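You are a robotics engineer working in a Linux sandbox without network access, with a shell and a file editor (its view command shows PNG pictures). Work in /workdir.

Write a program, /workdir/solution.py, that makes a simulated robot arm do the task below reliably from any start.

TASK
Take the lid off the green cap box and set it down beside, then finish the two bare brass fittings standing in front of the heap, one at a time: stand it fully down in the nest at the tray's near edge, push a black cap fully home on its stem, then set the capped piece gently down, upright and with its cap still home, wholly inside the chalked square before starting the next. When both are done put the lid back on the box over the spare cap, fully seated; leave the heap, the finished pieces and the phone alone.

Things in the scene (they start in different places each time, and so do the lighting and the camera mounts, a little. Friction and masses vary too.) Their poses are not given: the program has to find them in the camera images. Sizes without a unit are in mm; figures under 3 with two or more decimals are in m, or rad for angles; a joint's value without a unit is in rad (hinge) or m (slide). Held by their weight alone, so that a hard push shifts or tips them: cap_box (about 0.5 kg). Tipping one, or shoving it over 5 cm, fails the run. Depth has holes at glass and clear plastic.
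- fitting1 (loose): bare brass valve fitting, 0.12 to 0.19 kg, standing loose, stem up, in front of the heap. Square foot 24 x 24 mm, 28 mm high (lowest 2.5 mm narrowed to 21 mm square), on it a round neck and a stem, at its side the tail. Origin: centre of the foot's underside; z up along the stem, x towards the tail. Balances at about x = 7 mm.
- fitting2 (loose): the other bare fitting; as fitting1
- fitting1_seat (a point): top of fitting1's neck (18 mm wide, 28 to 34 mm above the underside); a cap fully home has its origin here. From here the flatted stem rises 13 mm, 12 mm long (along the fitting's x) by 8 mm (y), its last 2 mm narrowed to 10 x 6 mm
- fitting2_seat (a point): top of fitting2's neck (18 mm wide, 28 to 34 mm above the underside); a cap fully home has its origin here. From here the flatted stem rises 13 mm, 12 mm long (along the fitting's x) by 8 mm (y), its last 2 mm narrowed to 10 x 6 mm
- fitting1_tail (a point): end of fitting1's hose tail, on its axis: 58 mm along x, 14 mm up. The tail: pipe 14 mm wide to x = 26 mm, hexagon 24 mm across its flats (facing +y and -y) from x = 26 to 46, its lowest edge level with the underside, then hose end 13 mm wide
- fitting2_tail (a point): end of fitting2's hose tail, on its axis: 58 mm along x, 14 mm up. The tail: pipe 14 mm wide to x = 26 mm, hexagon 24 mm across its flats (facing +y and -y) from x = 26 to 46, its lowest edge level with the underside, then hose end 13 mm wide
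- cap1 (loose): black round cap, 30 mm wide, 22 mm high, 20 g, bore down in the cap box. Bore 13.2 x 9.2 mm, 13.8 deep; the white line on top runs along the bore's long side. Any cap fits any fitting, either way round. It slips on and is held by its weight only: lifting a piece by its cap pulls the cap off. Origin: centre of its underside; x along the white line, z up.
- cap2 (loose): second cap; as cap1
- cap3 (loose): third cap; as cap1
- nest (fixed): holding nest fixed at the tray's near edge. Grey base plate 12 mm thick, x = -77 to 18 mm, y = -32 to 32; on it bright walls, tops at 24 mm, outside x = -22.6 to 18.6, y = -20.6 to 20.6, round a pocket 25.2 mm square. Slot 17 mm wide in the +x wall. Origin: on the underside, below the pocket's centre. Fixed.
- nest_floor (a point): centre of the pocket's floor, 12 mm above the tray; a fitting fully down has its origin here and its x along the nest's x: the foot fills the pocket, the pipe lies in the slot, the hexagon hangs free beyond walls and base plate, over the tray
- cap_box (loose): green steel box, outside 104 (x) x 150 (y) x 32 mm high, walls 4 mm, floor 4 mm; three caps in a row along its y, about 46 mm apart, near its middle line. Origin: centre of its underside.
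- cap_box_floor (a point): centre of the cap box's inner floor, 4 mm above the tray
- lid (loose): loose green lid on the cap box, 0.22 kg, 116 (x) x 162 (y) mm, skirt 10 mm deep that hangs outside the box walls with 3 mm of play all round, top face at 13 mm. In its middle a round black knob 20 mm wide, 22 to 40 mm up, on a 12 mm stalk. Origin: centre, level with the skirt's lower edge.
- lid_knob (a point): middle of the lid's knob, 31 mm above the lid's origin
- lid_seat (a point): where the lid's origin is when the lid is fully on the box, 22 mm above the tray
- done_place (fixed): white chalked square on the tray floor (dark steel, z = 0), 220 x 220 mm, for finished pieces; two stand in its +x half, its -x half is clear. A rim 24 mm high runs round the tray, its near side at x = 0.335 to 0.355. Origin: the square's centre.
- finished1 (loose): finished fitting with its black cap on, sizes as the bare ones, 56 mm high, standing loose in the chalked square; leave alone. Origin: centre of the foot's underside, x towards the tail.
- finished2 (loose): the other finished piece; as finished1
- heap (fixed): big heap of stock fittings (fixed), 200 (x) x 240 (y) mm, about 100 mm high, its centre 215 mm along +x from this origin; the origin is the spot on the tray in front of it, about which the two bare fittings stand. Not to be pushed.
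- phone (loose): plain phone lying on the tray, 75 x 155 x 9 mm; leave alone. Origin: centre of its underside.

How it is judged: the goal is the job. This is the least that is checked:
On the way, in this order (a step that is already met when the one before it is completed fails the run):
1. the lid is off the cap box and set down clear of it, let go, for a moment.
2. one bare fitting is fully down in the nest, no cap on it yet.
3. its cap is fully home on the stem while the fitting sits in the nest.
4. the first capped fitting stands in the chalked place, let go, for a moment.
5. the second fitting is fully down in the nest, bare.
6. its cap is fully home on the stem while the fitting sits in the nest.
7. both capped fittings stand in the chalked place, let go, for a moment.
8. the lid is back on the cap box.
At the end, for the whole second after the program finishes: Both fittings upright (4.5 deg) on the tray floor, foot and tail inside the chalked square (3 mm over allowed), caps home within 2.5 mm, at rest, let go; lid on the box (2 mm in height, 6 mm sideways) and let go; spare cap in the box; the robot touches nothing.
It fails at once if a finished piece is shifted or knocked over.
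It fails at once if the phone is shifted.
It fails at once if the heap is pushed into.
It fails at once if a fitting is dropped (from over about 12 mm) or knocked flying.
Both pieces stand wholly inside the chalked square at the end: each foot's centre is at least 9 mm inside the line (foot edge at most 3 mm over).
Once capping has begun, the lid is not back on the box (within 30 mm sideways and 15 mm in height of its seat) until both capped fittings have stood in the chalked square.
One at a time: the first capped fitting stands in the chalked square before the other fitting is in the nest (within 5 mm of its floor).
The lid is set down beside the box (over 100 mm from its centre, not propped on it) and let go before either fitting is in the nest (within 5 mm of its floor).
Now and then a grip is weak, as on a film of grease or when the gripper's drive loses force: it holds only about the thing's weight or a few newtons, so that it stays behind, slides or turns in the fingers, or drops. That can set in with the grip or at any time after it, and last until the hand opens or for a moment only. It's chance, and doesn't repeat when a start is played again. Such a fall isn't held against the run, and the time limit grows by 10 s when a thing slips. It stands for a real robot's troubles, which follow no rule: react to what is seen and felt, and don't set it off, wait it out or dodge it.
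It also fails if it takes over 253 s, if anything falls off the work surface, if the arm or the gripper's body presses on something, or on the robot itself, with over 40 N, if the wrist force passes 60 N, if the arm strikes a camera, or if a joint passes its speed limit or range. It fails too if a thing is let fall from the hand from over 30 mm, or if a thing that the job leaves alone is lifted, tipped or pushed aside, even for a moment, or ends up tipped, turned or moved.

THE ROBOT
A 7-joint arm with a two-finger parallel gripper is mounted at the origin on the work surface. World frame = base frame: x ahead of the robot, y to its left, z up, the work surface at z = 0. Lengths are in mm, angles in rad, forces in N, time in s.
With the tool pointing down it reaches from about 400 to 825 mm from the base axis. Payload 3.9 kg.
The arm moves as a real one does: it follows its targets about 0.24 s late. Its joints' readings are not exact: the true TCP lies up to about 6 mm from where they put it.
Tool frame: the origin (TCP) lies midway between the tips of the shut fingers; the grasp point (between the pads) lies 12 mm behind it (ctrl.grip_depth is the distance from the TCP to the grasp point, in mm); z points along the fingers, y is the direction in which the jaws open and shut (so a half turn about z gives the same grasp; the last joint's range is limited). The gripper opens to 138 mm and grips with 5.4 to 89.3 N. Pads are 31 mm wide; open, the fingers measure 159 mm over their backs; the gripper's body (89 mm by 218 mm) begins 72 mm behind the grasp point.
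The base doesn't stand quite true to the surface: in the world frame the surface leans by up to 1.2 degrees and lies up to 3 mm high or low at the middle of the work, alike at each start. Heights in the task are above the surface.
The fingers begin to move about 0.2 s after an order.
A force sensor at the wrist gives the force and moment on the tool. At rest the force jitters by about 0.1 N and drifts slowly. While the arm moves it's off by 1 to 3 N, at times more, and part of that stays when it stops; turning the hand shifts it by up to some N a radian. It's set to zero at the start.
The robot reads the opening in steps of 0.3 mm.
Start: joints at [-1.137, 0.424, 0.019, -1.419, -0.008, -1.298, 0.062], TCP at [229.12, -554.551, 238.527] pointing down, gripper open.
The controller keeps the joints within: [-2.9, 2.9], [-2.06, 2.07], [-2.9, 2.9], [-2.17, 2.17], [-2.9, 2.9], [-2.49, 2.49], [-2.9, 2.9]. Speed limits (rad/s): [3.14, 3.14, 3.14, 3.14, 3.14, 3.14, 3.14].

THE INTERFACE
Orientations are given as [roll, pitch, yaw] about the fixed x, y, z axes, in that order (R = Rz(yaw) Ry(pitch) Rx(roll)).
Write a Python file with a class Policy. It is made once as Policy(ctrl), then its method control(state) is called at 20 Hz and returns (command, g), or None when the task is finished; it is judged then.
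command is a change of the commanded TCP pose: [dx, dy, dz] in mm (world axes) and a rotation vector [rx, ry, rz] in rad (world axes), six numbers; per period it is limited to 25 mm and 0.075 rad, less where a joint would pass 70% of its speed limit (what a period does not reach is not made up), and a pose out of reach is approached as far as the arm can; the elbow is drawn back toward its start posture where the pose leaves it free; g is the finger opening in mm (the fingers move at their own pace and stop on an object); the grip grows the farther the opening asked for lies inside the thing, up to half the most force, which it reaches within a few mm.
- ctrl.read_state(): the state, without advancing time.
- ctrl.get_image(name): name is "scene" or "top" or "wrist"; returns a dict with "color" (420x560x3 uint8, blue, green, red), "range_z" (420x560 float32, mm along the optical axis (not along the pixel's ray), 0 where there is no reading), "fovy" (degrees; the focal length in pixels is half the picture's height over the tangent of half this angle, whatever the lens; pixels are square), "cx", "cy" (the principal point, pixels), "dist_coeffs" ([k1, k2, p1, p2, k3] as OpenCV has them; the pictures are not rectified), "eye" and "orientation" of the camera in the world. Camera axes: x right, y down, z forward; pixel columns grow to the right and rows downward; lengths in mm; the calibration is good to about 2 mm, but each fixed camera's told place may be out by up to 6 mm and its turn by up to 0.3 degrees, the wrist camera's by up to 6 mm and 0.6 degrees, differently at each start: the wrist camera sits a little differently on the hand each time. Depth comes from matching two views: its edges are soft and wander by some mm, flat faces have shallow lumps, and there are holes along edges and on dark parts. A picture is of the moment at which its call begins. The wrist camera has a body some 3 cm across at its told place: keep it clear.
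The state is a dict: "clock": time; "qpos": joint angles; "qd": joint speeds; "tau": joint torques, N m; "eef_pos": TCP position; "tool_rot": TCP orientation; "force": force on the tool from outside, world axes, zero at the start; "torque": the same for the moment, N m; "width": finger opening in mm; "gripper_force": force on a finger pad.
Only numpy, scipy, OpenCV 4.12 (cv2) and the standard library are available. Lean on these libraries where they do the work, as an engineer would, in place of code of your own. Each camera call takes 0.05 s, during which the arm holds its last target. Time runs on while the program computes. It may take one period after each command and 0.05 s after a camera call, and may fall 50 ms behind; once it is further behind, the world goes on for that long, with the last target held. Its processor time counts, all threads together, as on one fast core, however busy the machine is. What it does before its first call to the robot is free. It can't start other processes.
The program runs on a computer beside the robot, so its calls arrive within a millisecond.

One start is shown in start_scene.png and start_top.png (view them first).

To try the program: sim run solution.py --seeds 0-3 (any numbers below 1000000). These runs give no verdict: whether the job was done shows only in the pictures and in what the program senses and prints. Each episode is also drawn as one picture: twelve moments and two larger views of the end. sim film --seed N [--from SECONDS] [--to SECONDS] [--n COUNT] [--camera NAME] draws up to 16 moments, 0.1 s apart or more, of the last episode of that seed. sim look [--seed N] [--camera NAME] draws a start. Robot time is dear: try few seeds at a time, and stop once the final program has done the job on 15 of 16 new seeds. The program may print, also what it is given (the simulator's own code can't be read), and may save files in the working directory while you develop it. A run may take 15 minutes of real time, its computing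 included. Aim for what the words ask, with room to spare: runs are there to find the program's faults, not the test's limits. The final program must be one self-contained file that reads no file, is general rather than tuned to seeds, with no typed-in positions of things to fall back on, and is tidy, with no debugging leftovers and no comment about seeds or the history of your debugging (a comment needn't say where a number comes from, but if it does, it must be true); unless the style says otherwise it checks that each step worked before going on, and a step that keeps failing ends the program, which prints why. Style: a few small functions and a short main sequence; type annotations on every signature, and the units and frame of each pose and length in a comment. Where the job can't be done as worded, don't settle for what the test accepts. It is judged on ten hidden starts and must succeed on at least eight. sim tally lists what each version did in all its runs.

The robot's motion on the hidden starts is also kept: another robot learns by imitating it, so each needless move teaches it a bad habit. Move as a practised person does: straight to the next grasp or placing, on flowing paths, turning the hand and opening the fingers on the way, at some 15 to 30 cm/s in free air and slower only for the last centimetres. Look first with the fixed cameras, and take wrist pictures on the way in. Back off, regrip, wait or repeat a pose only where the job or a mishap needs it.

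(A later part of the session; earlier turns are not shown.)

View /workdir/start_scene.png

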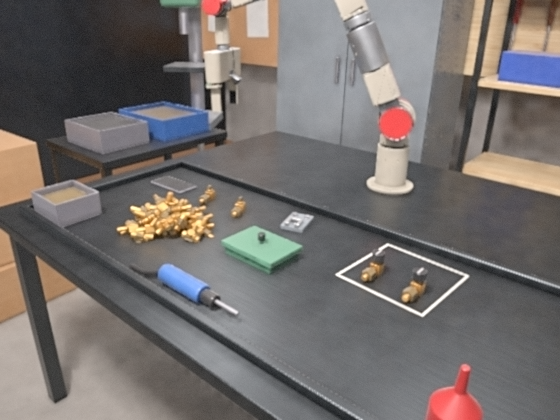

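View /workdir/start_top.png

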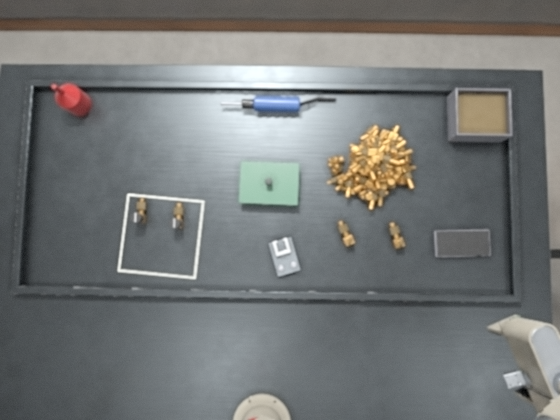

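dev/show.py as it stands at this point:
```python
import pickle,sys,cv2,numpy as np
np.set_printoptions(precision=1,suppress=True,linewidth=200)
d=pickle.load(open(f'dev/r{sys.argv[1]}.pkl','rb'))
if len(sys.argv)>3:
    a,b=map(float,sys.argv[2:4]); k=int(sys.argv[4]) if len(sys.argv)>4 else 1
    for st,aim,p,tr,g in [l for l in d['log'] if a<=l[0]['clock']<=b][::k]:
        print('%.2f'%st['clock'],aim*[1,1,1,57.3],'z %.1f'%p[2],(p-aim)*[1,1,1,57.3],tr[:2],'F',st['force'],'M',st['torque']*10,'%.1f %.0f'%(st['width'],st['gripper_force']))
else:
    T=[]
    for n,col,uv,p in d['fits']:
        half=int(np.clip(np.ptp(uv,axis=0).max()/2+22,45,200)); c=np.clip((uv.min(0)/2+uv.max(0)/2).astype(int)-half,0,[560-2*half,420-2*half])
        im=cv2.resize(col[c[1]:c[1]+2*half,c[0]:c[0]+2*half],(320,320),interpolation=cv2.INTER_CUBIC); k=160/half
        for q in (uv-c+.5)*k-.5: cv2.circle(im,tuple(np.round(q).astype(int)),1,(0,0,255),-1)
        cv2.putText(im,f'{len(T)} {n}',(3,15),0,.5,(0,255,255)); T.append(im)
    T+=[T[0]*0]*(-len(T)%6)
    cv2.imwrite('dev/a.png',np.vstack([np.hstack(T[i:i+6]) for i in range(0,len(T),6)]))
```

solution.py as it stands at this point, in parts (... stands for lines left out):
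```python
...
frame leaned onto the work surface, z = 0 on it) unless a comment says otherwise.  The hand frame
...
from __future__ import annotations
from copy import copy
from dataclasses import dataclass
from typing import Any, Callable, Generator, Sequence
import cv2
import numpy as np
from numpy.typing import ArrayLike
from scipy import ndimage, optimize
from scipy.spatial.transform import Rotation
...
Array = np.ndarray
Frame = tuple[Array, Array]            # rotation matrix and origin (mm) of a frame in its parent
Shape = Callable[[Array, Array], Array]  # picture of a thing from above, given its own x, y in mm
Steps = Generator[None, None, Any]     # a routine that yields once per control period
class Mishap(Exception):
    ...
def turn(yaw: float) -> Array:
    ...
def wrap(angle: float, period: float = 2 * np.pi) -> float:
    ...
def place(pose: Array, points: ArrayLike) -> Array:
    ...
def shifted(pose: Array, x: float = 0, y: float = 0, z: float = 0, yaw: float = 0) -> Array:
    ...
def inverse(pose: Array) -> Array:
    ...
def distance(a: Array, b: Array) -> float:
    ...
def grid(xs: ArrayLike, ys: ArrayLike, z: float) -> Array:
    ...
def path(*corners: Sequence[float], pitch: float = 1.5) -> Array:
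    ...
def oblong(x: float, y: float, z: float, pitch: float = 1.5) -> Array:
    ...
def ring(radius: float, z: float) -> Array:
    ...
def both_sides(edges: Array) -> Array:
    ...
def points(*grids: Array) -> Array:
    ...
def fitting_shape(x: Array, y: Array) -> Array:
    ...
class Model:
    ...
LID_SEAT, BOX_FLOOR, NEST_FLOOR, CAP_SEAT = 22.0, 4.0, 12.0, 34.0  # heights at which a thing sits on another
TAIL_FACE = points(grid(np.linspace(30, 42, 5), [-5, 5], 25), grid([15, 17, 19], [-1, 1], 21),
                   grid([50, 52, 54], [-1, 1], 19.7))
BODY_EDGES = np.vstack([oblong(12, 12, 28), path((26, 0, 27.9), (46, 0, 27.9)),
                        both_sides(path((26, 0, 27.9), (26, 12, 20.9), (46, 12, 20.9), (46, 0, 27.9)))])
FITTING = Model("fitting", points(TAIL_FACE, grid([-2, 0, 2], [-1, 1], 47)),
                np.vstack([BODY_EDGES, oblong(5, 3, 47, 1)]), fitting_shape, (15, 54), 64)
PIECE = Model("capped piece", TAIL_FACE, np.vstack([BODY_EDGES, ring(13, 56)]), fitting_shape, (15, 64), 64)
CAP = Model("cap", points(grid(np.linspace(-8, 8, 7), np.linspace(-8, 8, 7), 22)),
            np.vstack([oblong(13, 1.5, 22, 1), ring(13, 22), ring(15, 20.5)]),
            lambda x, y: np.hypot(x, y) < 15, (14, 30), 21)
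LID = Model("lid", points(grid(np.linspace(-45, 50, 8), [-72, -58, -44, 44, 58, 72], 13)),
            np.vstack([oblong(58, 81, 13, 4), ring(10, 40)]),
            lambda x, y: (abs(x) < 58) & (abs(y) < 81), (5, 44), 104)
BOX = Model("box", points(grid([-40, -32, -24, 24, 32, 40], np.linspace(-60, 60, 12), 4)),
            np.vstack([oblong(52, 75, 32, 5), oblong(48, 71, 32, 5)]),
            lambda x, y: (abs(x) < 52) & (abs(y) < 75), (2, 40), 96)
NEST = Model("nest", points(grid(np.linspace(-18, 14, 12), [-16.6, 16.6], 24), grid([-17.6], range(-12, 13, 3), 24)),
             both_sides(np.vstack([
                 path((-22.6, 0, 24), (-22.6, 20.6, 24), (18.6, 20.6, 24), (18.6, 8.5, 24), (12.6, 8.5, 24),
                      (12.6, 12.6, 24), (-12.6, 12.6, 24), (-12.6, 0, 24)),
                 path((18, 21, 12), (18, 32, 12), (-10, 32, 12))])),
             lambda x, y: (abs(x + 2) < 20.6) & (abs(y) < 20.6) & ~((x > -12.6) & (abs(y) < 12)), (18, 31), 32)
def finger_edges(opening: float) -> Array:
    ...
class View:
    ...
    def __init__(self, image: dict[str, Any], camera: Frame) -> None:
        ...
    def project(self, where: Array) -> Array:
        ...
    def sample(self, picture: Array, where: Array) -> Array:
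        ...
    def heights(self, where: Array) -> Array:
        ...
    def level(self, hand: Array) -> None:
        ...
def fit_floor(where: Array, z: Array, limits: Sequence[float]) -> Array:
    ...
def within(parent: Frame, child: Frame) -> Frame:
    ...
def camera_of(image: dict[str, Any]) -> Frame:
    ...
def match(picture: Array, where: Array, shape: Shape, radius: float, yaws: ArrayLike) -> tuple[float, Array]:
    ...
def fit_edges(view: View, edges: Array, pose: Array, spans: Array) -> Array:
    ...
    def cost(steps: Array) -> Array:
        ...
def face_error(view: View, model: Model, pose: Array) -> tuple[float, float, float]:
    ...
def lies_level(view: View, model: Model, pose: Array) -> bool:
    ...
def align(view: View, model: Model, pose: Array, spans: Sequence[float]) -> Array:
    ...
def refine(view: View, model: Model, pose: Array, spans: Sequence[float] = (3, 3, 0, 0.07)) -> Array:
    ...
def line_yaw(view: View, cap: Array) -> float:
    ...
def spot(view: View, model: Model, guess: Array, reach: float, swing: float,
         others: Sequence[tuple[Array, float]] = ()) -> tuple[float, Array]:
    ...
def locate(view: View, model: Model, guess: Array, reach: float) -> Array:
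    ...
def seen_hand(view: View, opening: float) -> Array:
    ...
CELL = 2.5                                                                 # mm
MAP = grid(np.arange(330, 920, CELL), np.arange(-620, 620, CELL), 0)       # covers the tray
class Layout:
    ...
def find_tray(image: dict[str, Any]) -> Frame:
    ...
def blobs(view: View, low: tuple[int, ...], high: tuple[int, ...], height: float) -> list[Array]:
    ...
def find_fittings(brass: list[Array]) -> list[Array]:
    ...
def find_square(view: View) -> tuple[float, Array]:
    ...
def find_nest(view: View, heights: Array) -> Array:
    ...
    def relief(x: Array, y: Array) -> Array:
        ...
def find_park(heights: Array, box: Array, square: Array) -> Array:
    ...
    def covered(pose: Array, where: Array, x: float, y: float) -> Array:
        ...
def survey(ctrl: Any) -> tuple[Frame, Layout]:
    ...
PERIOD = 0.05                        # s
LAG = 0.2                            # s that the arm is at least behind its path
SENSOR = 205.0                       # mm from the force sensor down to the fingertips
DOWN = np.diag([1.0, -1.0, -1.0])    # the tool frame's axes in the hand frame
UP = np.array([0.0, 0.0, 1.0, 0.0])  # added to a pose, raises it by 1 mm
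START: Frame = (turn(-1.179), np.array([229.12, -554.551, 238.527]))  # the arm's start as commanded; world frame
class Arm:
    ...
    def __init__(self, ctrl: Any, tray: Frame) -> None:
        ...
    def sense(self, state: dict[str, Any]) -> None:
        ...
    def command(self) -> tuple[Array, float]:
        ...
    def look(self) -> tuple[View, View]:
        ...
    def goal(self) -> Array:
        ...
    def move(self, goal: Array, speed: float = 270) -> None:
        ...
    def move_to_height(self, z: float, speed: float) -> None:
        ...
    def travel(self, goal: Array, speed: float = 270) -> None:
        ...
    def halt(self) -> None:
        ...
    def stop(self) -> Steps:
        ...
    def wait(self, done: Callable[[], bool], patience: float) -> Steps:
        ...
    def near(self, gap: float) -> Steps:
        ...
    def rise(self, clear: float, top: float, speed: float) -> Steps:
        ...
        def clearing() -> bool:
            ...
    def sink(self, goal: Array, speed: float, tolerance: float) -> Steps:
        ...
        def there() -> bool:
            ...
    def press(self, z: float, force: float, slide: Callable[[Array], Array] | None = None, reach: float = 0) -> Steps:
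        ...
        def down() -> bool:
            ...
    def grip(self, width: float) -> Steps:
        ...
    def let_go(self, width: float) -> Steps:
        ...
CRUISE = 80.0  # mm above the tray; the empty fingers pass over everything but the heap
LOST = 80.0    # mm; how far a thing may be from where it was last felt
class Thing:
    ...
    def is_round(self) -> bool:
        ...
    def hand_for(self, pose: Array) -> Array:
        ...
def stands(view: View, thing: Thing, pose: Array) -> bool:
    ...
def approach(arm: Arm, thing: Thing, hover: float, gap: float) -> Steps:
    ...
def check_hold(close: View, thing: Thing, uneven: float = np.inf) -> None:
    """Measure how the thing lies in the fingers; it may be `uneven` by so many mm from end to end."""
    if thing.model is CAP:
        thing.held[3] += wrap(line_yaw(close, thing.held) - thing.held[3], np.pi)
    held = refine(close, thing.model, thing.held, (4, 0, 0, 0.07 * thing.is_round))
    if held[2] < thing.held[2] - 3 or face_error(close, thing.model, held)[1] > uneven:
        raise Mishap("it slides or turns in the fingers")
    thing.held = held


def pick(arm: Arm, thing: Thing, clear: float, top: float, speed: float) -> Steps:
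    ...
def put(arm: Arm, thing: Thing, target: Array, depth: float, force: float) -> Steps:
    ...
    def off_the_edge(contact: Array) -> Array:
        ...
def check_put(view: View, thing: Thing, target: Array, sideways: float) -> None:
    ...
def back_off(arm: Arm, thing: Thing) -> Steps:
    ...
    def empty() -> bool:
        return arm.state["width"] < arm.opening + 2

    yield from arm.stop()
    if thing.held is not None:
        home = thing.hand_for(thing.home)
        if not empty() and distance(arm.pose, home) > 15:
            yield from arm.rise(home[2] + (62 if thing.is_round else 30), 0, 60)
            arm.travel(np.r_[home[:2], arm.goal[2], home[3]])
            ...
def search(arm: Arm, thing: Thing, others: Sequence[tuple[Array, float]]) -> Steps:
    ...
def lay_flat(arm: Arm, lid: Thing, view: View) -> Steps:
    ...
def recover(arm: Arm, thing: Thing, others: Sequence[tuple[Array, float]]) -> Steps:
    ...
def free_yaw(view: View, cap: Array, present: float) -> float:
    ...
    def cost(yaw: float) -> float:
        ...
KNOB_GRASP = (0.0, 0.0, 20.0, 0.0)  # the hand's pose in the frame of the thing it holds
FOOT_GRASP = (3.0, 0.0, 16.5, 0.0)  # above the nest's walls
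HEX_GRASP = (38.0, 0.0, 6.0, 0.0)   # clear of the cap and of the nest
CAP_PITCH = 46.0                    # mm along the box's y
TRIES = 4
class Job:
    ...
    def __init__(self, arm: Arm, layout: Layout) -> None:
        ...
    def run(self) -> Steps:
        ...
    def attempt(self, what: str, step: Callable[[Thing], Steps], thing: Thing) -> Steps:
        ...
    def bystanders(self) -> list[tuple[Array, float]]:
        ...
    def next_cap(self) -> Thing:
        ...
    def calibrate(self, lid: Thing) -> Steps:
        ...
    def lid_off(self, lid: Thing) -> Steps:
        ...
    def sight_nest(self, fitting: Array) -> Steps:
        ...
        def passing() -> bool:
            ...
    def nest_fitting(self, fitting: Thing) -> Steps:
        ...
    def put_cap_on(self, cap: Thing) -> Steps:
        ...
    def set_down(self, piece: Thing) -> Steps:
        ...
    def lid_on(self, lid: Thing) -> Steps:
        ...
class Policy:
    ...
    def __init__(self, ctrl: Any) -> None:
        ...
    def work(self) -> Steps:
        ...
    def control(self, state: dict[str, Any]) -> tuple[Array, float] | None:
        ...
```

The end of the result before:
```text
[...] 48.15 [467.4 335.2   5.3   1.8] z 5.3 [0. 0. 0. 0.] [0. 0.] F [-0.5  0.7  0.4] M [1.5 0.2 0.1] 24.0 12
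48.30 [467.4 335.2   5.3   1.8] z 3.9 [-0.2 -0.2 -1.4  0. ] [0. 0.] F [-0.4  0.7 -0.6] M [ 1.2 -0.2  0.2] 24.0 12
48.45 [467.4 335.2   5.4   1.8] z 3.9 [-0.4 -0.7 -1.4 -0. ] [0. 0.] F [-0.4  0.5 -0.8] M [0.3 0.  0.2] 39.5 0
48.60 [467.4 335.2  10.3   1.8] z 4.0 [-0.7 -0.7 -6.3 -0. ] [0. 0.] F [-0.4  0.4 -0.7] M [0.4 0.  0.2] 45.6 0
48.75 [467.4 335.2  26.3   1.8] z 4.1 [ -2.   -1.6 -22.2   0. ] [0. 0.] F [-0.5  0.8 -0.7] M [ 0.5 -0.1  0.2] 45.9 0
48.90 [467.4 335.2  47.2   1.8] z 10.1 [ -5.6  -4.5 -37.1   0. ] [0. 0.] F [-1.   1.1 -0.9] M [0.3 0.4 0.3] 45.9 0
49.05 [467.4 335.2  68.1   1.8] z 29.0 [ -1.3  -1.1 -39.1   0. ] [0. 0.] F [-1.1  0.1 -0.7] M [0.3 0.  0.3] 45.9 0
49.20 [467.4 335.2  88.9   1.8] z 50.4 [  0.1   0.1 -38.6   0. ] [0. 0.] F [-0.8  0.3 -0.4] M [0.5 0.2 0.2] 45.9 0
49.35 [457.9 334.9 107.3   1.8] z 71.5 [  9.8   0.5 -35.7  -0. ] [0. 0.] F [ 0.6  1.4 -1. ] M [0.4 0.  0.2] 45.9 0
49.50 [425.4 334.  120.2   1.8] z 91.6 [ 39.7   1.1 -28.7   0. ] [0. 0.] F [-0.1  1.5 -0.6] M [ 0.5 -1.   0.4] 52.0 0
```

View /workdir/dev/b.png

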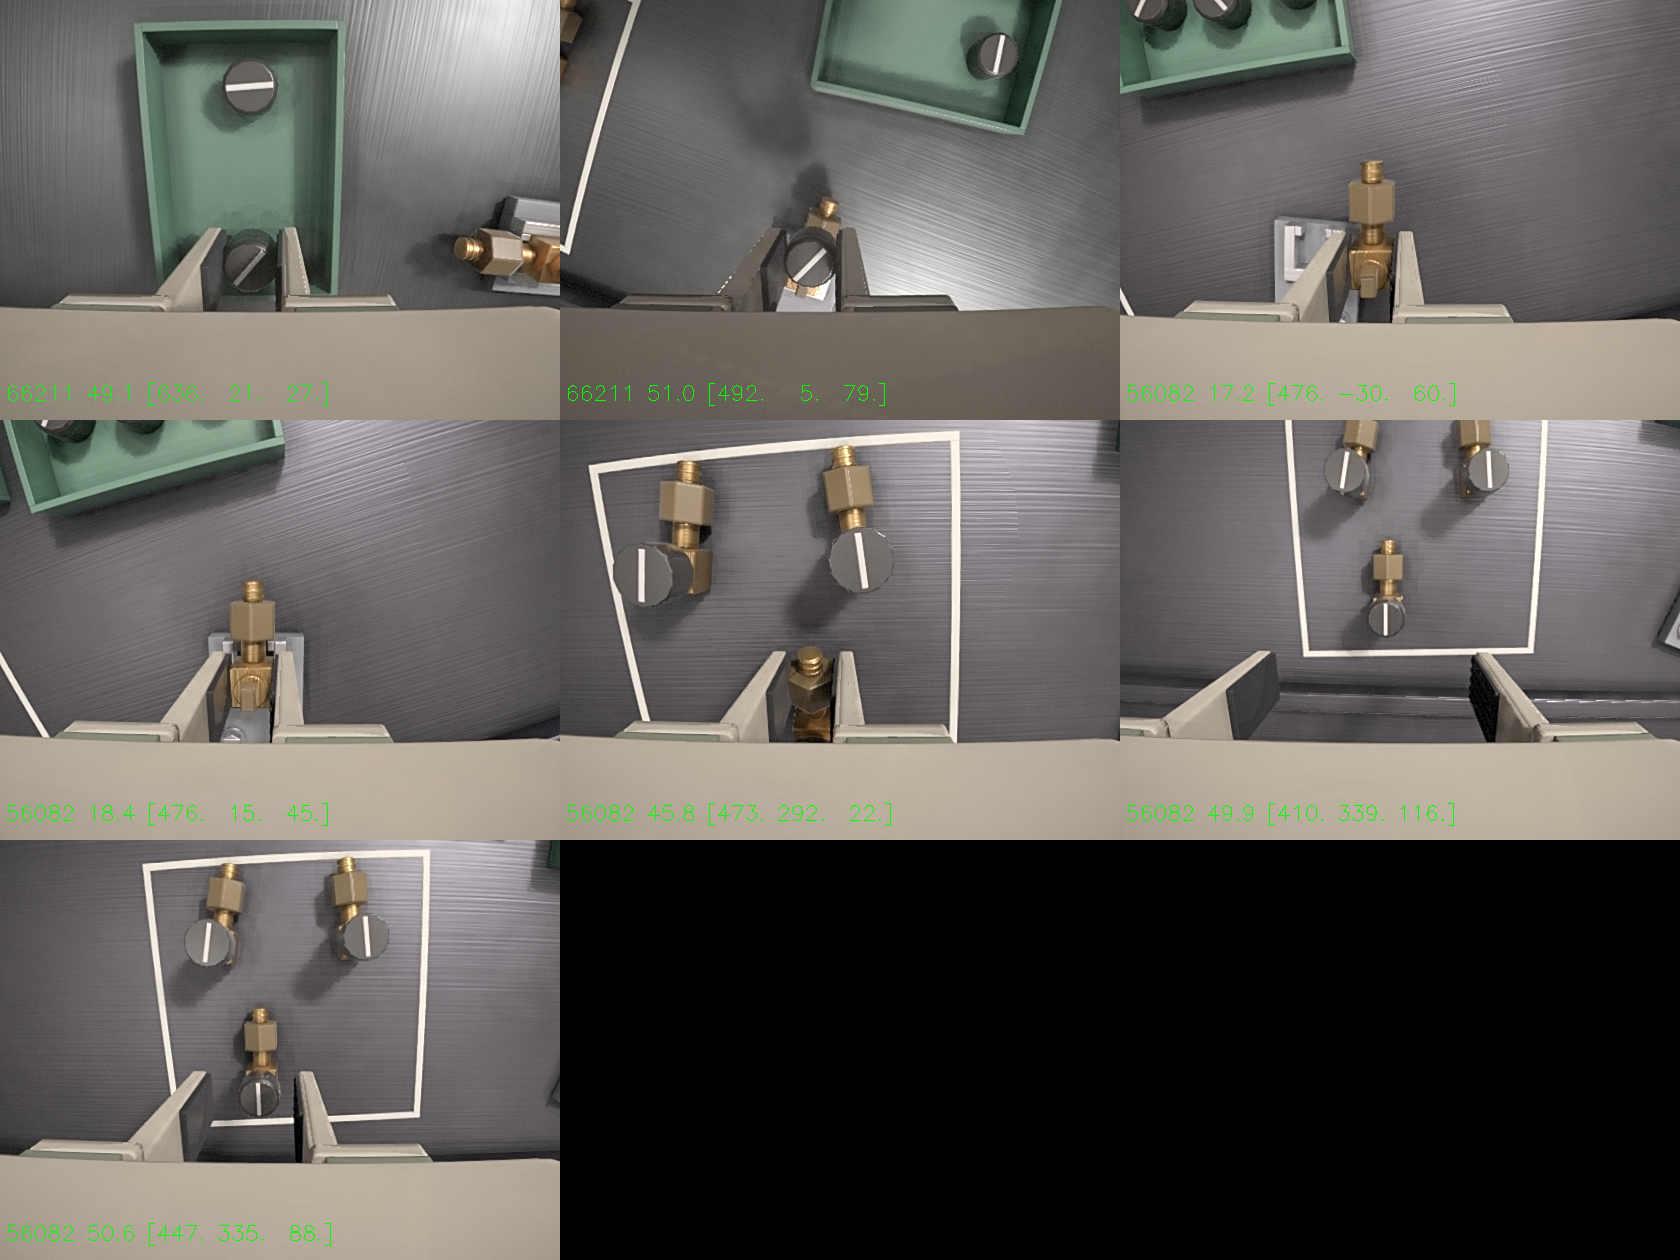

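```bash
cd /workdir && python3 - <<'E'
s=open('solution.py').read()
def rep(a,b):
    global s
    assert s.count(a)==1,(s.count(a),a); s=s.replace(a,b)
rep('''    if held[2] < thing.held[2] - 3 or face_error(close, thing.model, held)[1] > uneven:
''','''    slid = thing.held[2] - held[2]
    if slid > (6 if thing.model is CAP else 3) or face_error(close, thing.model, held)[1] > uneven:
''')
rep('''            yield from arm.rise(home[2] + (62 if thing.is_round else 30), 0, 60)
''','''            clear = home[2] + (62 if thing.is_round else 33)
            yield from arm.rise(clear, clear, 60)
''')
open('solution.py','w').write(s)
E
awk 'length>120{print FILENAME": "FNR}' solution.py; python3 -m pyflakes solution.py 2>&1 | head; sed -n '640,870p' solution.py
```

```text
solution.py: 679
        self.held, self.opening = None, width + 22
        yield from self.wait(lambda: self.state["width"] > width + 10, 1)


# ---------------------------------------------------------------- handling one thing

CRUISE = 80.0  # mm above the tray; the empty fingers pass over everything but the heap
LOST = 80.0    # mm; how far a thing may be from where it was last felt


@dataclass
class Thing:
    """A thing to be moved."""
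    model: Model
    pose: Array    # where it last stood; tray frame
    doubt: float   # mm by which that may be out
    home: Array    # a free, level place on which it can be put down after a mishap; tray frame
    grasp: Array   # the hand's pose in the thing's frame
    width: float   # mm between the pads
    top: float     # mm; its height
    held: Array | None = None  # its pose in the hand frame while it is carried

    @property
    def is_round(self) -> bool:
        """Whether it can lie in the fingers at any yaw."""
        return self.model in (LID, CAP)

    def hand_for(self, pose: Array) -> Array:
        """The hand's pose that has the carried thing at `pose`."""
        return shifted(pose, *inverse(self.held))


def stands(view: View, thing: Thing, pose: Array) -> bool:
    """Whether the thing's top is as high as it would be with the thing upright at `pose`, for all that is seen."""
    heights = view.heights(place(pose, points(grid([-3, 0, 3], [-3, 0, 3], thing.top))))
    return not np.fmax.reduce(heights) < pose[2] + thing.top - 7


def approach(arm: Arm, thing: Thing, hover: float, gap: float) -> Steps:
    """Head for height `hover` (mm) above the thing and, if in doubt, locate it from `gap` mm short; returns the view."""
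    arm.opening = thing.width + 22
    goal = shifted(thing.pose, *thing.grasp)
    arm.travel(np.r_[goal[:2], max(hover, thing.pose[2] + thing.top + 10), goal[3]])
    yield from arm.near(gap)
    if not thing.doubt:
        return None
    view = arm.look()[0]
    thing.pose = locate(view, thing.model, thing.pose, thing.doubt)
    if not stands(view, thing, thing.pose):
        raise Mishap(f"the {thing.model.name} has fallen over, or is not the way round it seemed")
    if thing.model is CAP:
        thing.grasp[3] = goal[3] - thing.pose[3]
    return view


def check_hold(close: View, thing: Thing, uneven: float = np.inf) -> None:
    """Measure how the thing lies in the fingers; it may be `uneven` by so many mm from end to end."""
    if thing.model is CAP:
        thing.held[3] += wrap(line_yaw(close, thing.held) - thing.held[3], np.pi)
    held = refine(close, thing.model, thing.held, (4, 0, 0, 0.07 * thing.is_round))
    slid = thing.held[2] - held[2]
    if slid > (6 if thing.model is CAP else 3) or face_error(close, thing.model, held)[1] > uneven:
        raise Mishap("it slides or turns in the fingers")
    thing.held = held


def pick(arm: Arm, thing: Thing, clear: float, top: float, speed: float) -> Steps:
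    """Take the thing, raise it (mm/s) past height `clear` towards `top` (mm) and see that it has come along.

    After a weak grip it is let down and taken again on the spot.
    """
    for _ in range(3):
        goal = shifted(thing.pose, *thing.grasp)
        yield from arm.sink(goal, 110, 2)
        try:
            yield from arm.grip(thing.width)
            thing.held = shifted(inverse(arm.pose), *thing.pose) * [1, 0, 1, thing.is_round]
            yield from arm.rise(max(clear, thing.pose[2] + 8) + thing.grasp[2], top + thing.grasp[2], speed)
            check_hold(arm.look()[1], thing)
            arm.least_grip = 0
            return
        except Mishap as mishap:
            print(f"{arm.state['clock']:.1f} s, picking the {thing.model.name}: {mishap}")
        thing.held = None
        yield from arm.stop()
        if arm.state["width"] > thing.width - 3:
            yield from arm.press(goal[2] + 2, 3)
        yield from arm.let_go(thing.width)
        seen = refine(arm.look()[0], thing.model, thing.pose)
        if np.linalg.norm(seen[:3] - thing.pose[:3]) > 2.5:
            raise Mishap("it has shifted")
    raise Mishap("it cannot be held")


def put(arm: Arm, thing: Thing, target: Array, depth: float, force: float) -> Steps:
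    """Seat the thing at `target` with `force` (N), the last `depth` mm being a close fit, and leave it."""
    goal = thing.hand_for(target)

    def off_the_edge(contact: Array) -> Array:
        """A foot slides away from the edge that catches, a cap or lid towards it."""
        return (contact - (target - goal)[:2]) * (1 if thing.is_round else -1)

    yield from arm.sink(goal + UP * (depth + 2), 70, 0.8 if depth else 4)
    seated = yield from arm.press(goal[2], force, off_the_edge if depth else None, 7 if thing.model is LID else 3)
    if depth and not seated:
        raise Mishap("it does not go in")
    thing.pose, thing.held = shifted(arm.pose, *thing.held), None
    yield from arm.let_go(thing.width)
    yield from arm.rise(target[2] + thing.top + 3, max(target[2] + thing.top + 16, CRUISE - 10), 140)
    arm.pitch = 0


def check_put(view: View, thing: Thing, target: Array, sideways: float) -> None:
    """See that the thing stands level at `target`, within `sideways` mm."""
    pose = refine(view, thing.model, thing.pose)
    if distance(pose, target) > sideways or abs(pose[2] - target[2]) > 2 or face_error(view, thing.model, pose)[1] > 3:
        raise Mishap("it does not stand as it should")
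    thing.pose, thing.doubt = pose, 10


def back_off(arm: Arm, thing: Thing) -> Steps:
    """After a mishap: put down what is still in the fingers, open them and rise."""
    def empty() -> bool:
        return arm.state["width"] < arm.opening + 2

    yield from arm.stop()
    if thing.held is not None:
        home = thing.hand_for(thing.home)
        if not empty() and distance(arm.pose, home) > 15:
            clear = home[2] + (62 if thing.is_round else 33)
            yield from arm.rise(clear, clear, 60)
            arm.travel(np.r_[home[:2], arm.goal[2], home[3]])
            yield from arm.wait(lambda: empty() or distance(arm.pose, home) < 3, 4)
        if not empty():
            arm.move_to_height(min(home[2] + 25, arm.goal[2]), 50)
            yield from arm.press(home[2], 3)
        thing.pose, thing.held = np.r_[shifted(arm.pose, *thing.held)[:2], thing.pose[2:]], None
        arm.halt()
    yield from arm.let_go(thing.width)
    yield from arm.rise(CRUISE, CRUISE + 30, 140)
    arm.pitch = 0


def search(arm: Arm, thing: Thing, others: Sequence[tuple[Array, float]]) -> Steps:
    """Find a lost thing from above, whatever it has landed on and however it is turned; returns the view."""
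    arm.opening = 110
    arm.travel(np.r_[shifted(np.r_[thing.pose[:3], arm.goal[3]], x=-25)[:2], CRUISE + 45, arm.goal[3]])
    yield from arm.wait(lambda: np.linalg.norm(arm.pose - arm.goal) < 8, 5)
    view = arm.look()[0]
    swing = np.pi / 2 if thing.model is LID else np.pi
    levels = (2, 12, 22, 34, 46, 56) if thing.model is CAP else (2, 12, 22)
    score, pose = max((spot(view, thing.model, np.r_[thing.pose[:2], view.floor + z, 0], LOST, swing, others)
                       for z in levels), key=lambda found: found[0])
    if score < 0.5:
        raise Mishap(f"the {thing.model.name} is not in sight")
    if thing.model is CAP:
        thing.grasp[3] = free_yaw(view, pose, arm.goal[3]) - pose[3]
    elif thing.model is not LID and not stands(view, thing, pose):
        pose = shifted(pose, x=36, yaw=np.pi)  # foot and hexagon look alike in outline
    thing.pose, thing.doubt = pose, 10
    return view


def lay_flat(arm: Arm, lid: Thing, view: View) -> Steps:
    """Take a lid that lies aslant, going by the top of its knob, and lay it down at its home."""
    where = points(grid(lid.pose[0] + np.arange(-35, 36), lid.pose[1] + np.arange(-35, 36), view.floor + 55))
    heights = view.heights(where)
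    top = np.nanpercentile(heights[heights < view.floor + 90], 97)
    knob = np.median(where[abs(heights - top) < 5], 0)
    lid.pose[:3] = view.eye + (knob - view.eye) * (top - view.eye[2]) / (knob[2] - view.eye[2]) - [0, 0, lid.top]
    lid.doubt = 0
    yield from approach(arm, lid, CRUISE, 20)
    yield from arm.sink(shifted(lid.pose, *lid.grasp), 110, 2)
    yield from arm.grip(lid.width)
    lid.held = shifted(inverse(arm.pose), *lid.pose)
    yield from back_off(arm, lid)


def recover(arm: Arm, thing: Thing, others: Sequence[tuple[Array, float]]) -> Steps:
    """After a mishap: free the hand and find the thing again, taking none of `others` for it."""
    yield from back_off(arm, thing)
    view = yield from search(arm, thing, others)
    if thing.model is LID and not lies_level(view, LID, thing.pose):
        yield from lay_flat(arm, thing, view)
        view = yield from search(arm, thing, others)
    thing.pose[2] += face_error(view, thing.model, thing.pose)[0]
    if not stands(view, thing, thing.pose) or (thing.model is CAP and not lies_level(view, CAP, thing.pose)):
        raise Mishap(f"the {thing.model.name} has fallen over")


def free_yaw(view: View, cap: Array, present: float) -> float:
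    """The hand's yaw (rad), preferably near `present`, at which the fingers have room beside a cap."""
    fingers = points(grid(range(-17, 18, 2), [-36, -32, -28, -24, 24, 28, 32, 36], 22))

    def cost(yaw: float) -> float:
        blocked = view.heights(place(np.r_[cap[:3], yaw], fingers)) > cap[2] + 6
        return blocked.sum() + abs(yaw - present)

    return min(np.radians(np.arange(-120, 121, 10)), key=cost)


# ---------------------------------------------------------------- the job

KNOB_GRASP = (0.0, 0.0, 20.0, 0.0)  # the hand's pose in the frame of the thing it holds
FOOT_GRASP = (3.0, 0.0, 16.5, 0.0)  # above the nest's walls
HEX_GRASP = (38.0, 0.0, 6.0, 0.0)   # clear of the cap and of the nest
CAP_PITCH = 46.0                    # mm along the box's y
TRIES = 4


class Job:
    """The steps of the job; each checks its result and raises Mishap if that is wrong."""

    def __init__(self, arm: Arm, layout: Layout) -> None:
        self.arm, self.at = arm, layout
        self.floor = 0.0  # mm; height of the tray floor as the wrist camera finds it
        self.nest_sighted = False
        self.side = np.sign(layout.square[1] - layout.nest[1])
        self.waiting_caps = [0.0, self.side * CAP_PITCH, -self.side * CAP_PITCH]  # mm along the box's y

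    def run(self) -> Steps:
        """The main sequence."""
        lid = Thing(LID, shifted(self.at.box, z=LID_SEAT), 25, self.at.park, np.array(KNOB_GRASP), 20, 40)
        yield from self.calibrate(lid)
        yield from self.attempt("take the lid off", self.lid_off, lid)
        for y in (45 * self.side, -45 * self.side):
            stand = self.at.fittings.pop(0)
            fitting = Thing(FITTING, stand, 20, stand, np.array(FOOT_GRASP), 24, 47)
            yield from self.attempt("nest the fitting", self.nest_fitting, fitting)
            yield from self.attempt("cap the fitting", self.put_cap_on, self.next_cap())
            piece = Thing(PIECE, shifted(self.at.nest, z=NEST_FLOOR), 0, shifted(self.at.square, -68, y),
```

```bash
cd /workdir && sed -i 's/    """Head for height `hover` (mm) above the thing and, if in doubt, locate it from `gap` mm short; returns the view."""/    """Head for height `hover` (mm) over the thing; if in doubt, locate it from `gap` mm short and return the view."""/' solution.py && awk 'length>120{print FILENAME": "FNR}' solution.py; sim run solution.py --seeds 200-203
```

```text
seed 200: ran (70.45 s, 0.1 s of it while the program computed)
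  peaks (forces smoothed over 0.04 s; joint_speed as a share of its limit): {'wrist_N': 14.9, 'joint_speed': 0.38}
seed 201: ran (82.3 s, 0.1 s of it while the program computed)
  peaks (forces smoothed over 0.04 s; joint_speed as a share of its limit): {'wrist_N': 15.92, 'joint_speed': 0.38}
  printed:
    22.1 s, picking the cap: the grip has gone weak
    53.2 s, trying to cap the fitting: the arm does not get there
seed 202: ran (71.61 s, 0.11 s of it while the program computed)
  peaks (forces smoothed over 0.04 s; joint_speed as a share of its limit): {'wrist_N': 16.78, 'joint_speed': 0.37}
seed 203: ran (73.34 s, 0.09 s of it while the program computed)
  peaks (forces smoothed over 0.04 s; joint_speed as a share of its limit): {'wrist_N': 15.62, 'joint_speed': 0.4}
seed 200 drawn, picture: /workdir/pics/film_90_200.png
seed 201 drawn, picture: /workdir/pics/film_90_201.png
seed 202 drawn, picture: /workdir/pics/film_90_202.png
seed 203 drawn, picture: /workdir/pics/film_90_203.png
4 run
```

View /workdir/pics/film_90_201.png

```bash
cd /workdir && sim film --seed 201 --from 46 --to 61 --n 16
```

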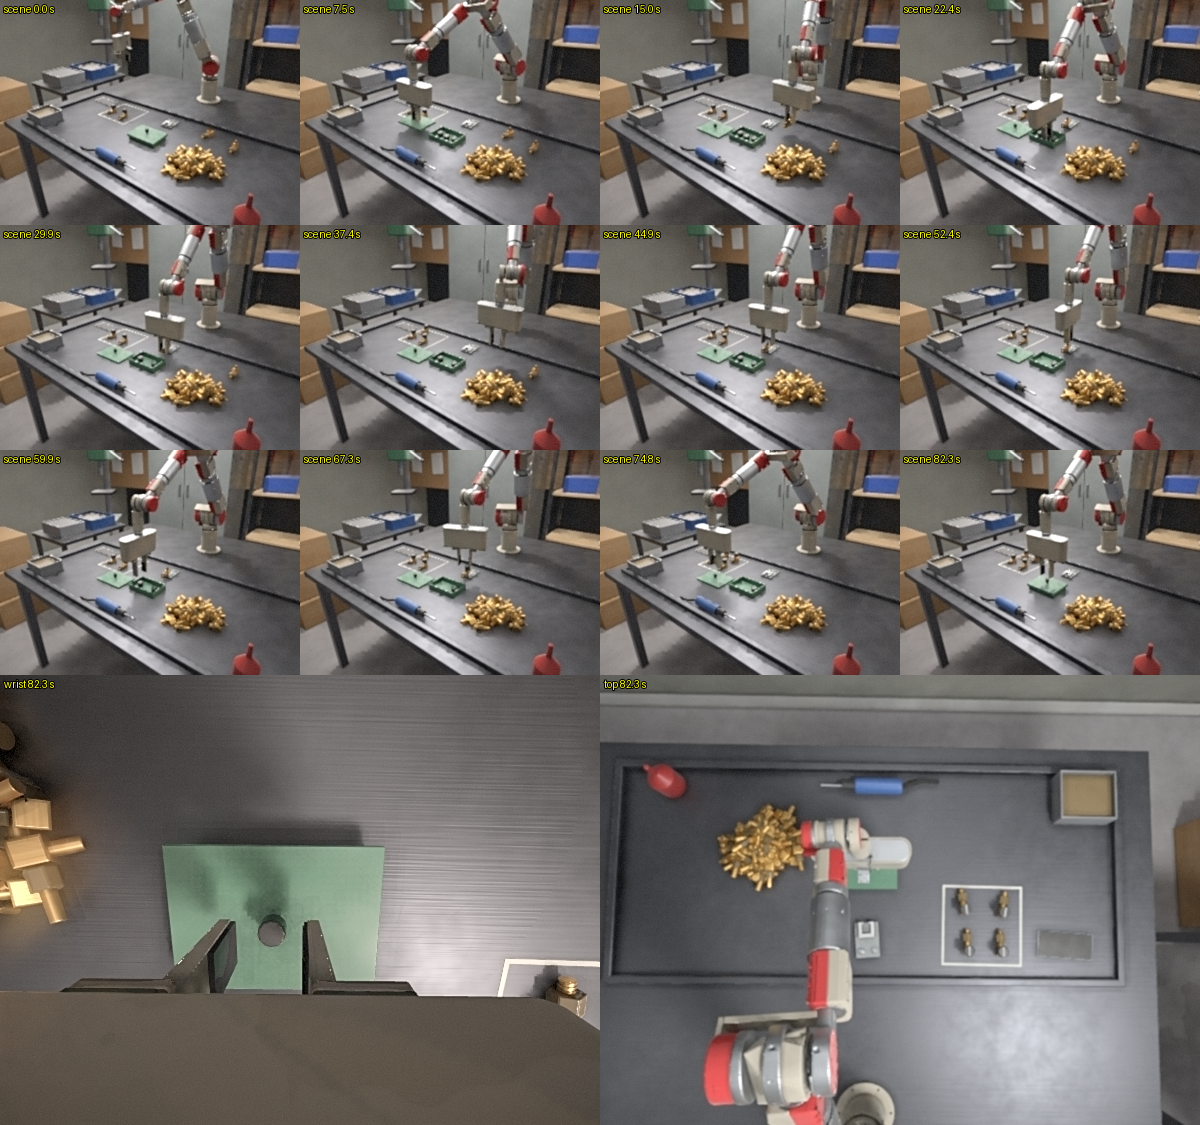

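```text
picture: /workdir/pics/part_1_201.png
```

```bash
cd /workdir && cat solution.py dev/wrap.py > dev/t.py; sim run dev/t.py --seeds 201 | grep -v drawn | tee dev/o.txt; T=$(grep tag dev/o.txt | awk '{print $2}'); python3 dev/show.py $T 46 54 2 | cut -c1-75
```

```text
seed 201: ran (82.33 s, 0.07 s of it while the program computed)
  peaks (forces smoothed over 0.04 s; joint_speed as a share of its limit): {'wrist_N': 15.21, 'joint_speed': 0.38}
  printed:
      put cappe [ 1.31 -0.17 -0.15 -0.  ] slope 0.8 felt [ 1.38 -0.93 -0.04]
    52.0 s, trying to cap the fitting: the arm does not get there
    67.8 s, picking the capped piece: the grip has gone weak
      weak (67.88, 8) (68.33, 7) 10
    tag 54241
1 run
46.02 [649.7 -39.3  12.6  91.2] z 34.8 [ 1.5 -0.6 22.2 -0. ] [0. 0.] F [-0.
46.12 [649.7 -39.3  11.   91.2] z 25.2 [ 0.5 -0.4 14.2 -0. ] [0. 0.] F [ 0.
46.23 [649.7 -39.3  10.9  91.2] z 18.3 [ 0.2 -0.1  7.4  0. ] [0. 0.] F [ 0.
46.33 [649.7 -39.3  10.9  91.2] z 14.3 [ 0.1 -0.   3.4  0. ] [0. 0.] F [ 0.
46.42 [649.7 -39.3  10.9  91.2] z 12.5 [0.1 0.2 1.6 0. ] [0. 0.] F [ 0.3 -0
46.52 [649.7 -39.3  10.9  91.2] z 11.5 [-0.2  1.1  0.5  0.1] [0. 0.] F [ 0.
46.62 [649.7 -39.3  10.9  91.2] z 10.8 [-0.5  2.9 -0.1  0.2] [0. 0.] F [-0.
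46.73 [649.7 -39.3  11.   91.2] z 10.3 [-0.7  5.7 -0.7  0.4] [0. 0.] F [-0.
46.83 [649.7 -39.3  12.5  91.2] z 10.3 [-0.6  5.6 -2.2  0.4] [0. 0.] F [0.3
46.92 [649.7 -39.3  17.4  91.2] z 10.2 [-0.8  4.5 -7.2  0.4] [0. 0.] F [0.1
47.02 [649.7 -39.3  25.7  91.2] z 10.4 [ -1.1   2.6 -15.3   0.2] [0. 0.] F 
47.12 [649.7 -39.3  35.4  91.2] z 11.7 [ -2.1  -0.6 -23.7  -0.1] [0. 0.] F 
47.23 [649.7 -39.3  45.2  91.2] z 14.8 [ -3.3  -1.5 -30.4  -0.1] [0. 0.] F 
47.33 [649.7 -39.3  54.5  91.2] z 24.2 [ -2.4  -0.2 -30.3  -0. ] [0. 0.] F 
47.48 [648.4 -38.9  61.4  91.2] z 40.8 [  1.1  -0.6 -20.6  -0.1] [0. 0.] F 
47.58 [640.5 -36.5  65.2  91.6] z 49.1 [  9.3  -2.9 -16.1  -0.4] [0. 0.] F 
47.67 [622.8 -31.   67.6  92.4] z 55.8 [ 25.7  -8.  -11.7  -1.2] [0. 0.] F 
47.77 [598.7 -23.4  70.1  93.5] z 63.7 [ 49.3 -14.3  -6.4  -2.1] [0. 0.] F 
47.88 [573.2 -15.5  72.7  94.7] z 67.5 [ 61.4 -18.3  -5.2  -2.7] [0. 0.] F 
47.98 [547.7  -7.5  75.4  95.9] z 70.7 [ 68.9 -20.1  -4.7  -3. ] [0. 0.] F 
48.08 [522.4   0.3  78.   97. ] z 73.9 [ 72.2 -20.6  -4.1  -3.1] [0. 0.] F 
48.17 [500.8   7.1  80.3  98. ] z 77.0 [ 70.  -19.5  -3.3  -3. ] [0. 0.] F 
48.27 [488.   11.   81.6  98.6] z 79.9 [ 58.2 -15.6  -1.7  -2.4] [0. 0.] F 
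48.38 [484.1  12.3  81.9  98.8] z 82.6 [37.6 -9.9  0.7 -1.6] [0. 0.] F [ 0.
48.52 [483.8  12.4  79.7  99. ] z 84.9 [15.  -2.4  5.3 -0.7] [0. 0.] F [-0.
48.62 [483.8  12.4  74.5  99.1] z 84.3 [ 7.7  0.8  9.8 -0.2] [0. 0.] F [-0.
48.73 [483.8  12.4  69.3  99.1] z 81.9 [ 3.8  1.9 12.6  0. ] [0. 0.] F [ 0.
48.83 [483.8  12.4  67.1  99.1] z 79.8 [ 2.4  0.8 12.8  0. ] [0. 0.] F [-0.
48.92 [483.8  12.4  66.9  99.1] z 76.2 [ 2.1 -1.5  9.3 -0.2] [0. 0.] F [ 0.
49.02 [483.8  12.4  66.9  99.1] z 72.2 [ 0.9 -3.2  5.3 -0.4] [0. 0.] F [-0.
49.12 [483.8  12.4  66.9  99.1] z 69.6 [ 0.8 -1.3  2.7 -0.2] [0. 0.] F [ 0.
49.23 [483.8  12.4  66.9  99.1] z 68.3 [ 0.4 -0.9  1.3 -0.1] [0. 0.] F [ 0.
49.33 [483.8  12.4  66.9  99.1] z 67.4 [-0.  -0.4  0.5 -0.1] [0. 0.] F [ 0.
49.42 [483.8  12.4  66.9  99.1] z 66.9 [-0.5 -0.2  0.  -0. ] [0. 0.] F [ 0.
49.52 [483.8  12.4  66.9  99.1] z 66.6 [-1.  -0.1 -0.3  0. ] [0. 0.] F [ 0.
49.62 [483.8  12.4  66.9  99.1] z 66.3 [-1.4 -0.1 -0.6  0. ] [0. 0.] F [ 0.
49.73 [483.8  12.4  66.9  99.1] z 66.1 [-1.9 -0.1 -0.8  0. ] [0. 0.] F [ 0.
49.83 [484.1  12.4  66.9  99.1] z 65.9 [-2.6 -0.2 -1.   0. ] [0. 0.] F [ 0.
49.92 [485.8  12.5  66.9  99.1] z 65.7 [-4.6 -0.3 -1.2  0. ] [0. 0.] F [ 0.
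50.02 [486.1  12.6  66.9  99.1] z 65.7 [-4.4 -0.3 -1.2  0. ] [0. 0.] F [-0.
50.12 [486.1  12.6  66.9  99.1] z 66.3 [-1.9 -0.1 -0.6  0. ] [0. 0.] F [ 0.
50.23 [486.1  12.6  66.9  99.1] z 66.6 [-0.5  0.  -0.4  0. ] [0. 0.] F [ 0.
50.33 [486.1  12.6  66.9  99.1] z 66.7 [-0.2  0.  -0.2  0. ] [0. 0.] F [-0.
50.42 [486.1  12.6  66.9  99.1] z 66.8 [-0.1  0.  -0.1  0. ] [0. 0.] F [ 0.
50.52 [486.1  12.6  66.9  99.1] z 66.8 [-0.   0.  -0.1  0. ] [0. 0.] F [ 0.
50.62 [486.1  12.6  66.9  99.1] z 66.9 [ 0.  0. -0.  0.] [0. 0.] F [ 0.1 -0
50.73 [486.1  12.6  66.9  99.1] z 66.9 [ 0.  0. -0.  0.] [0. 0.] F [ 0.1 -0
50.83 [486.1  12.6  66.9  99.1] z 66.9 [ 0.  0. -0.  0.] [0. 0.] F [ 0.  -0
50.92 [485.8  12.5  66.9  99.1] z 66.9 [ 0.3  0.  -0.   0. ] [0. 0.] F [ 0.
51.02 [484.1  12.4  66.9  99.1] z 66.9 [ 2.   0.1 -0.   0. ] [0. 0.] F [ 0.
51.12 [483.8  12.4  66.9  99.1] z 66.9 [2.1 0.2 0.  0. ] [0. 0.] F [ 0.2 -0
51.23 [483.8  12.4  66.9  99.1] z 67.0 [1.9 0.2 0.1 0. ] [0. 0.] F [-0.  -0
51.33 [483.8  12.4  66.9  99.1] z 67.1 [1.7 0.2 0.2 0. ] [0. 0.] F [ 0.1 -0
51.42 [483.8  12.4  66.9  99.1] z 67.1 [1.5 0.2 0.2 0. ] [0. 0.] F [ 0.2 -0
51.52 [483.8  12.4  66.9  99.1] z 67.2 [1.6 0.2 0.3 0. ] [0. 0.] F [ 0.3 -0
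51.62 [483.8  12.4  66.9  99.1] z 67.2 [1.6 0.2 0.3 0. ] [0. 0.] F [ 0.  -0
51.73 [483.8  12.4  66.9  99.1] z 67.3 [1.5 0.2 0.4 0. ] [0. 0.] F [ 0.2 -0
51.83 [483.8  12.4  66.9  99.1] z 67.4 [1.4 0.1 0.4 0. ] [0. 0.] F [ 0.1 -0
51.92 [483.8  12.4  66.9  99.1] z 67.4 [1.3 0.1 0.5 0. ] [0. 0.] F [ 0.2 -0
52.02 [483.8  12.4  67.4  99.1] z 67.4 [1.2 0.1 0.  0. ] [0. 0.] F [ 0.1 -0
52.12 [483.8  12.4  67.4  99.1] z 67.1 [ 0.7  0.1 -0.3 -0. ] [0. 0.] F [ 0.
52.23 [483.8  12.4  67.4  99.1] z 67.2 [ 0.4  0.  -0.3  0. ] [0. 0.] F [ 0.
52.33 [483.8  12.4  67.6  99.1] z 67.2 [ 0.3  0.  -0.4  0. ] [0. 0.] F [ 0.
52.42 [483.8  12.4  70.1  99.1] z 67.3 [ 0.2  0.  -2.8  0. ] [0. 0.] F [ 0.
52.52 [483.8  12.4  74.5  99.1] z 67.3 [-0.5 -0.  -7.2  0. ] [0. 0.] F [-0.
52.62 [483.8  12.4  76.9  99.1] z 67.4 [-2.  -0.2 -9.5  0. ] [0. 0.] F [ 0.
52.73 [483.8  12.4  77.1  99.1] z 68.2 [-4.1 -0.4 -8.9  0. ] [0. 0.] F [-0.
52.83 [483.8  12.4  77.1  99.1] z 71.2 [-4.8 -0.5 -5.8 -0. ] [0. 0.] F [-0.
52.92 [485.2  12.   77.1  99. ] z 73.9 [-3.6  0.1 -3.1  0.1] [0. 0.] F [ 0.
53.02 [493.1   9.8  77.1  98.7] z 75.5 [-9.6  2.6 -1.6  0.4] [0. 0.] F [ 0.
53.12 [510.7   4.9  77.1  97.9] z 76.7 [-26.2   7.3  -0.4   1.1] [0. 0.] F 
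53.23 [534.8  -1.9  77.1  96.9] z 79.7 [-45.   13.9   2.6   2.1] [0. 0.] F 
53.33 [560.3  -9.1  77.1  95.8] z 80.2 [-57.4  19.7   3.2   2.9] [0. 0.] F 
53.42 [585.8 -16.2  77.1  94.6] z 80.5 [-64.5  23.5   3.4   3.4] [0. 0.] F 
53.52 [611.1 -23.3  77.1  93.6] z 80.8 [-67.4  22.8   3.7   3.4] [0. 0.] F 
53.62 [632.7 -29.4  77.1  92.6] z 80.8 [-64.9  19.3   3.7   3. ] [0. 0.] F 
53.73 [645.4 -33.   77.1  92.1] z 80.7 [-53.2  12.6   3.7   2.1] [0. 0.] F 
53.83 [649.3 -34.1  77.1  91.9] z 80.5 [-33.5   9.1   3.4   1.3] [0. 0.] F 
53.92 [649.6 -34.1  77.1  91.9] z 80.6 [-15.6   3.7   3.5   0.6] [0. 0.] F
```

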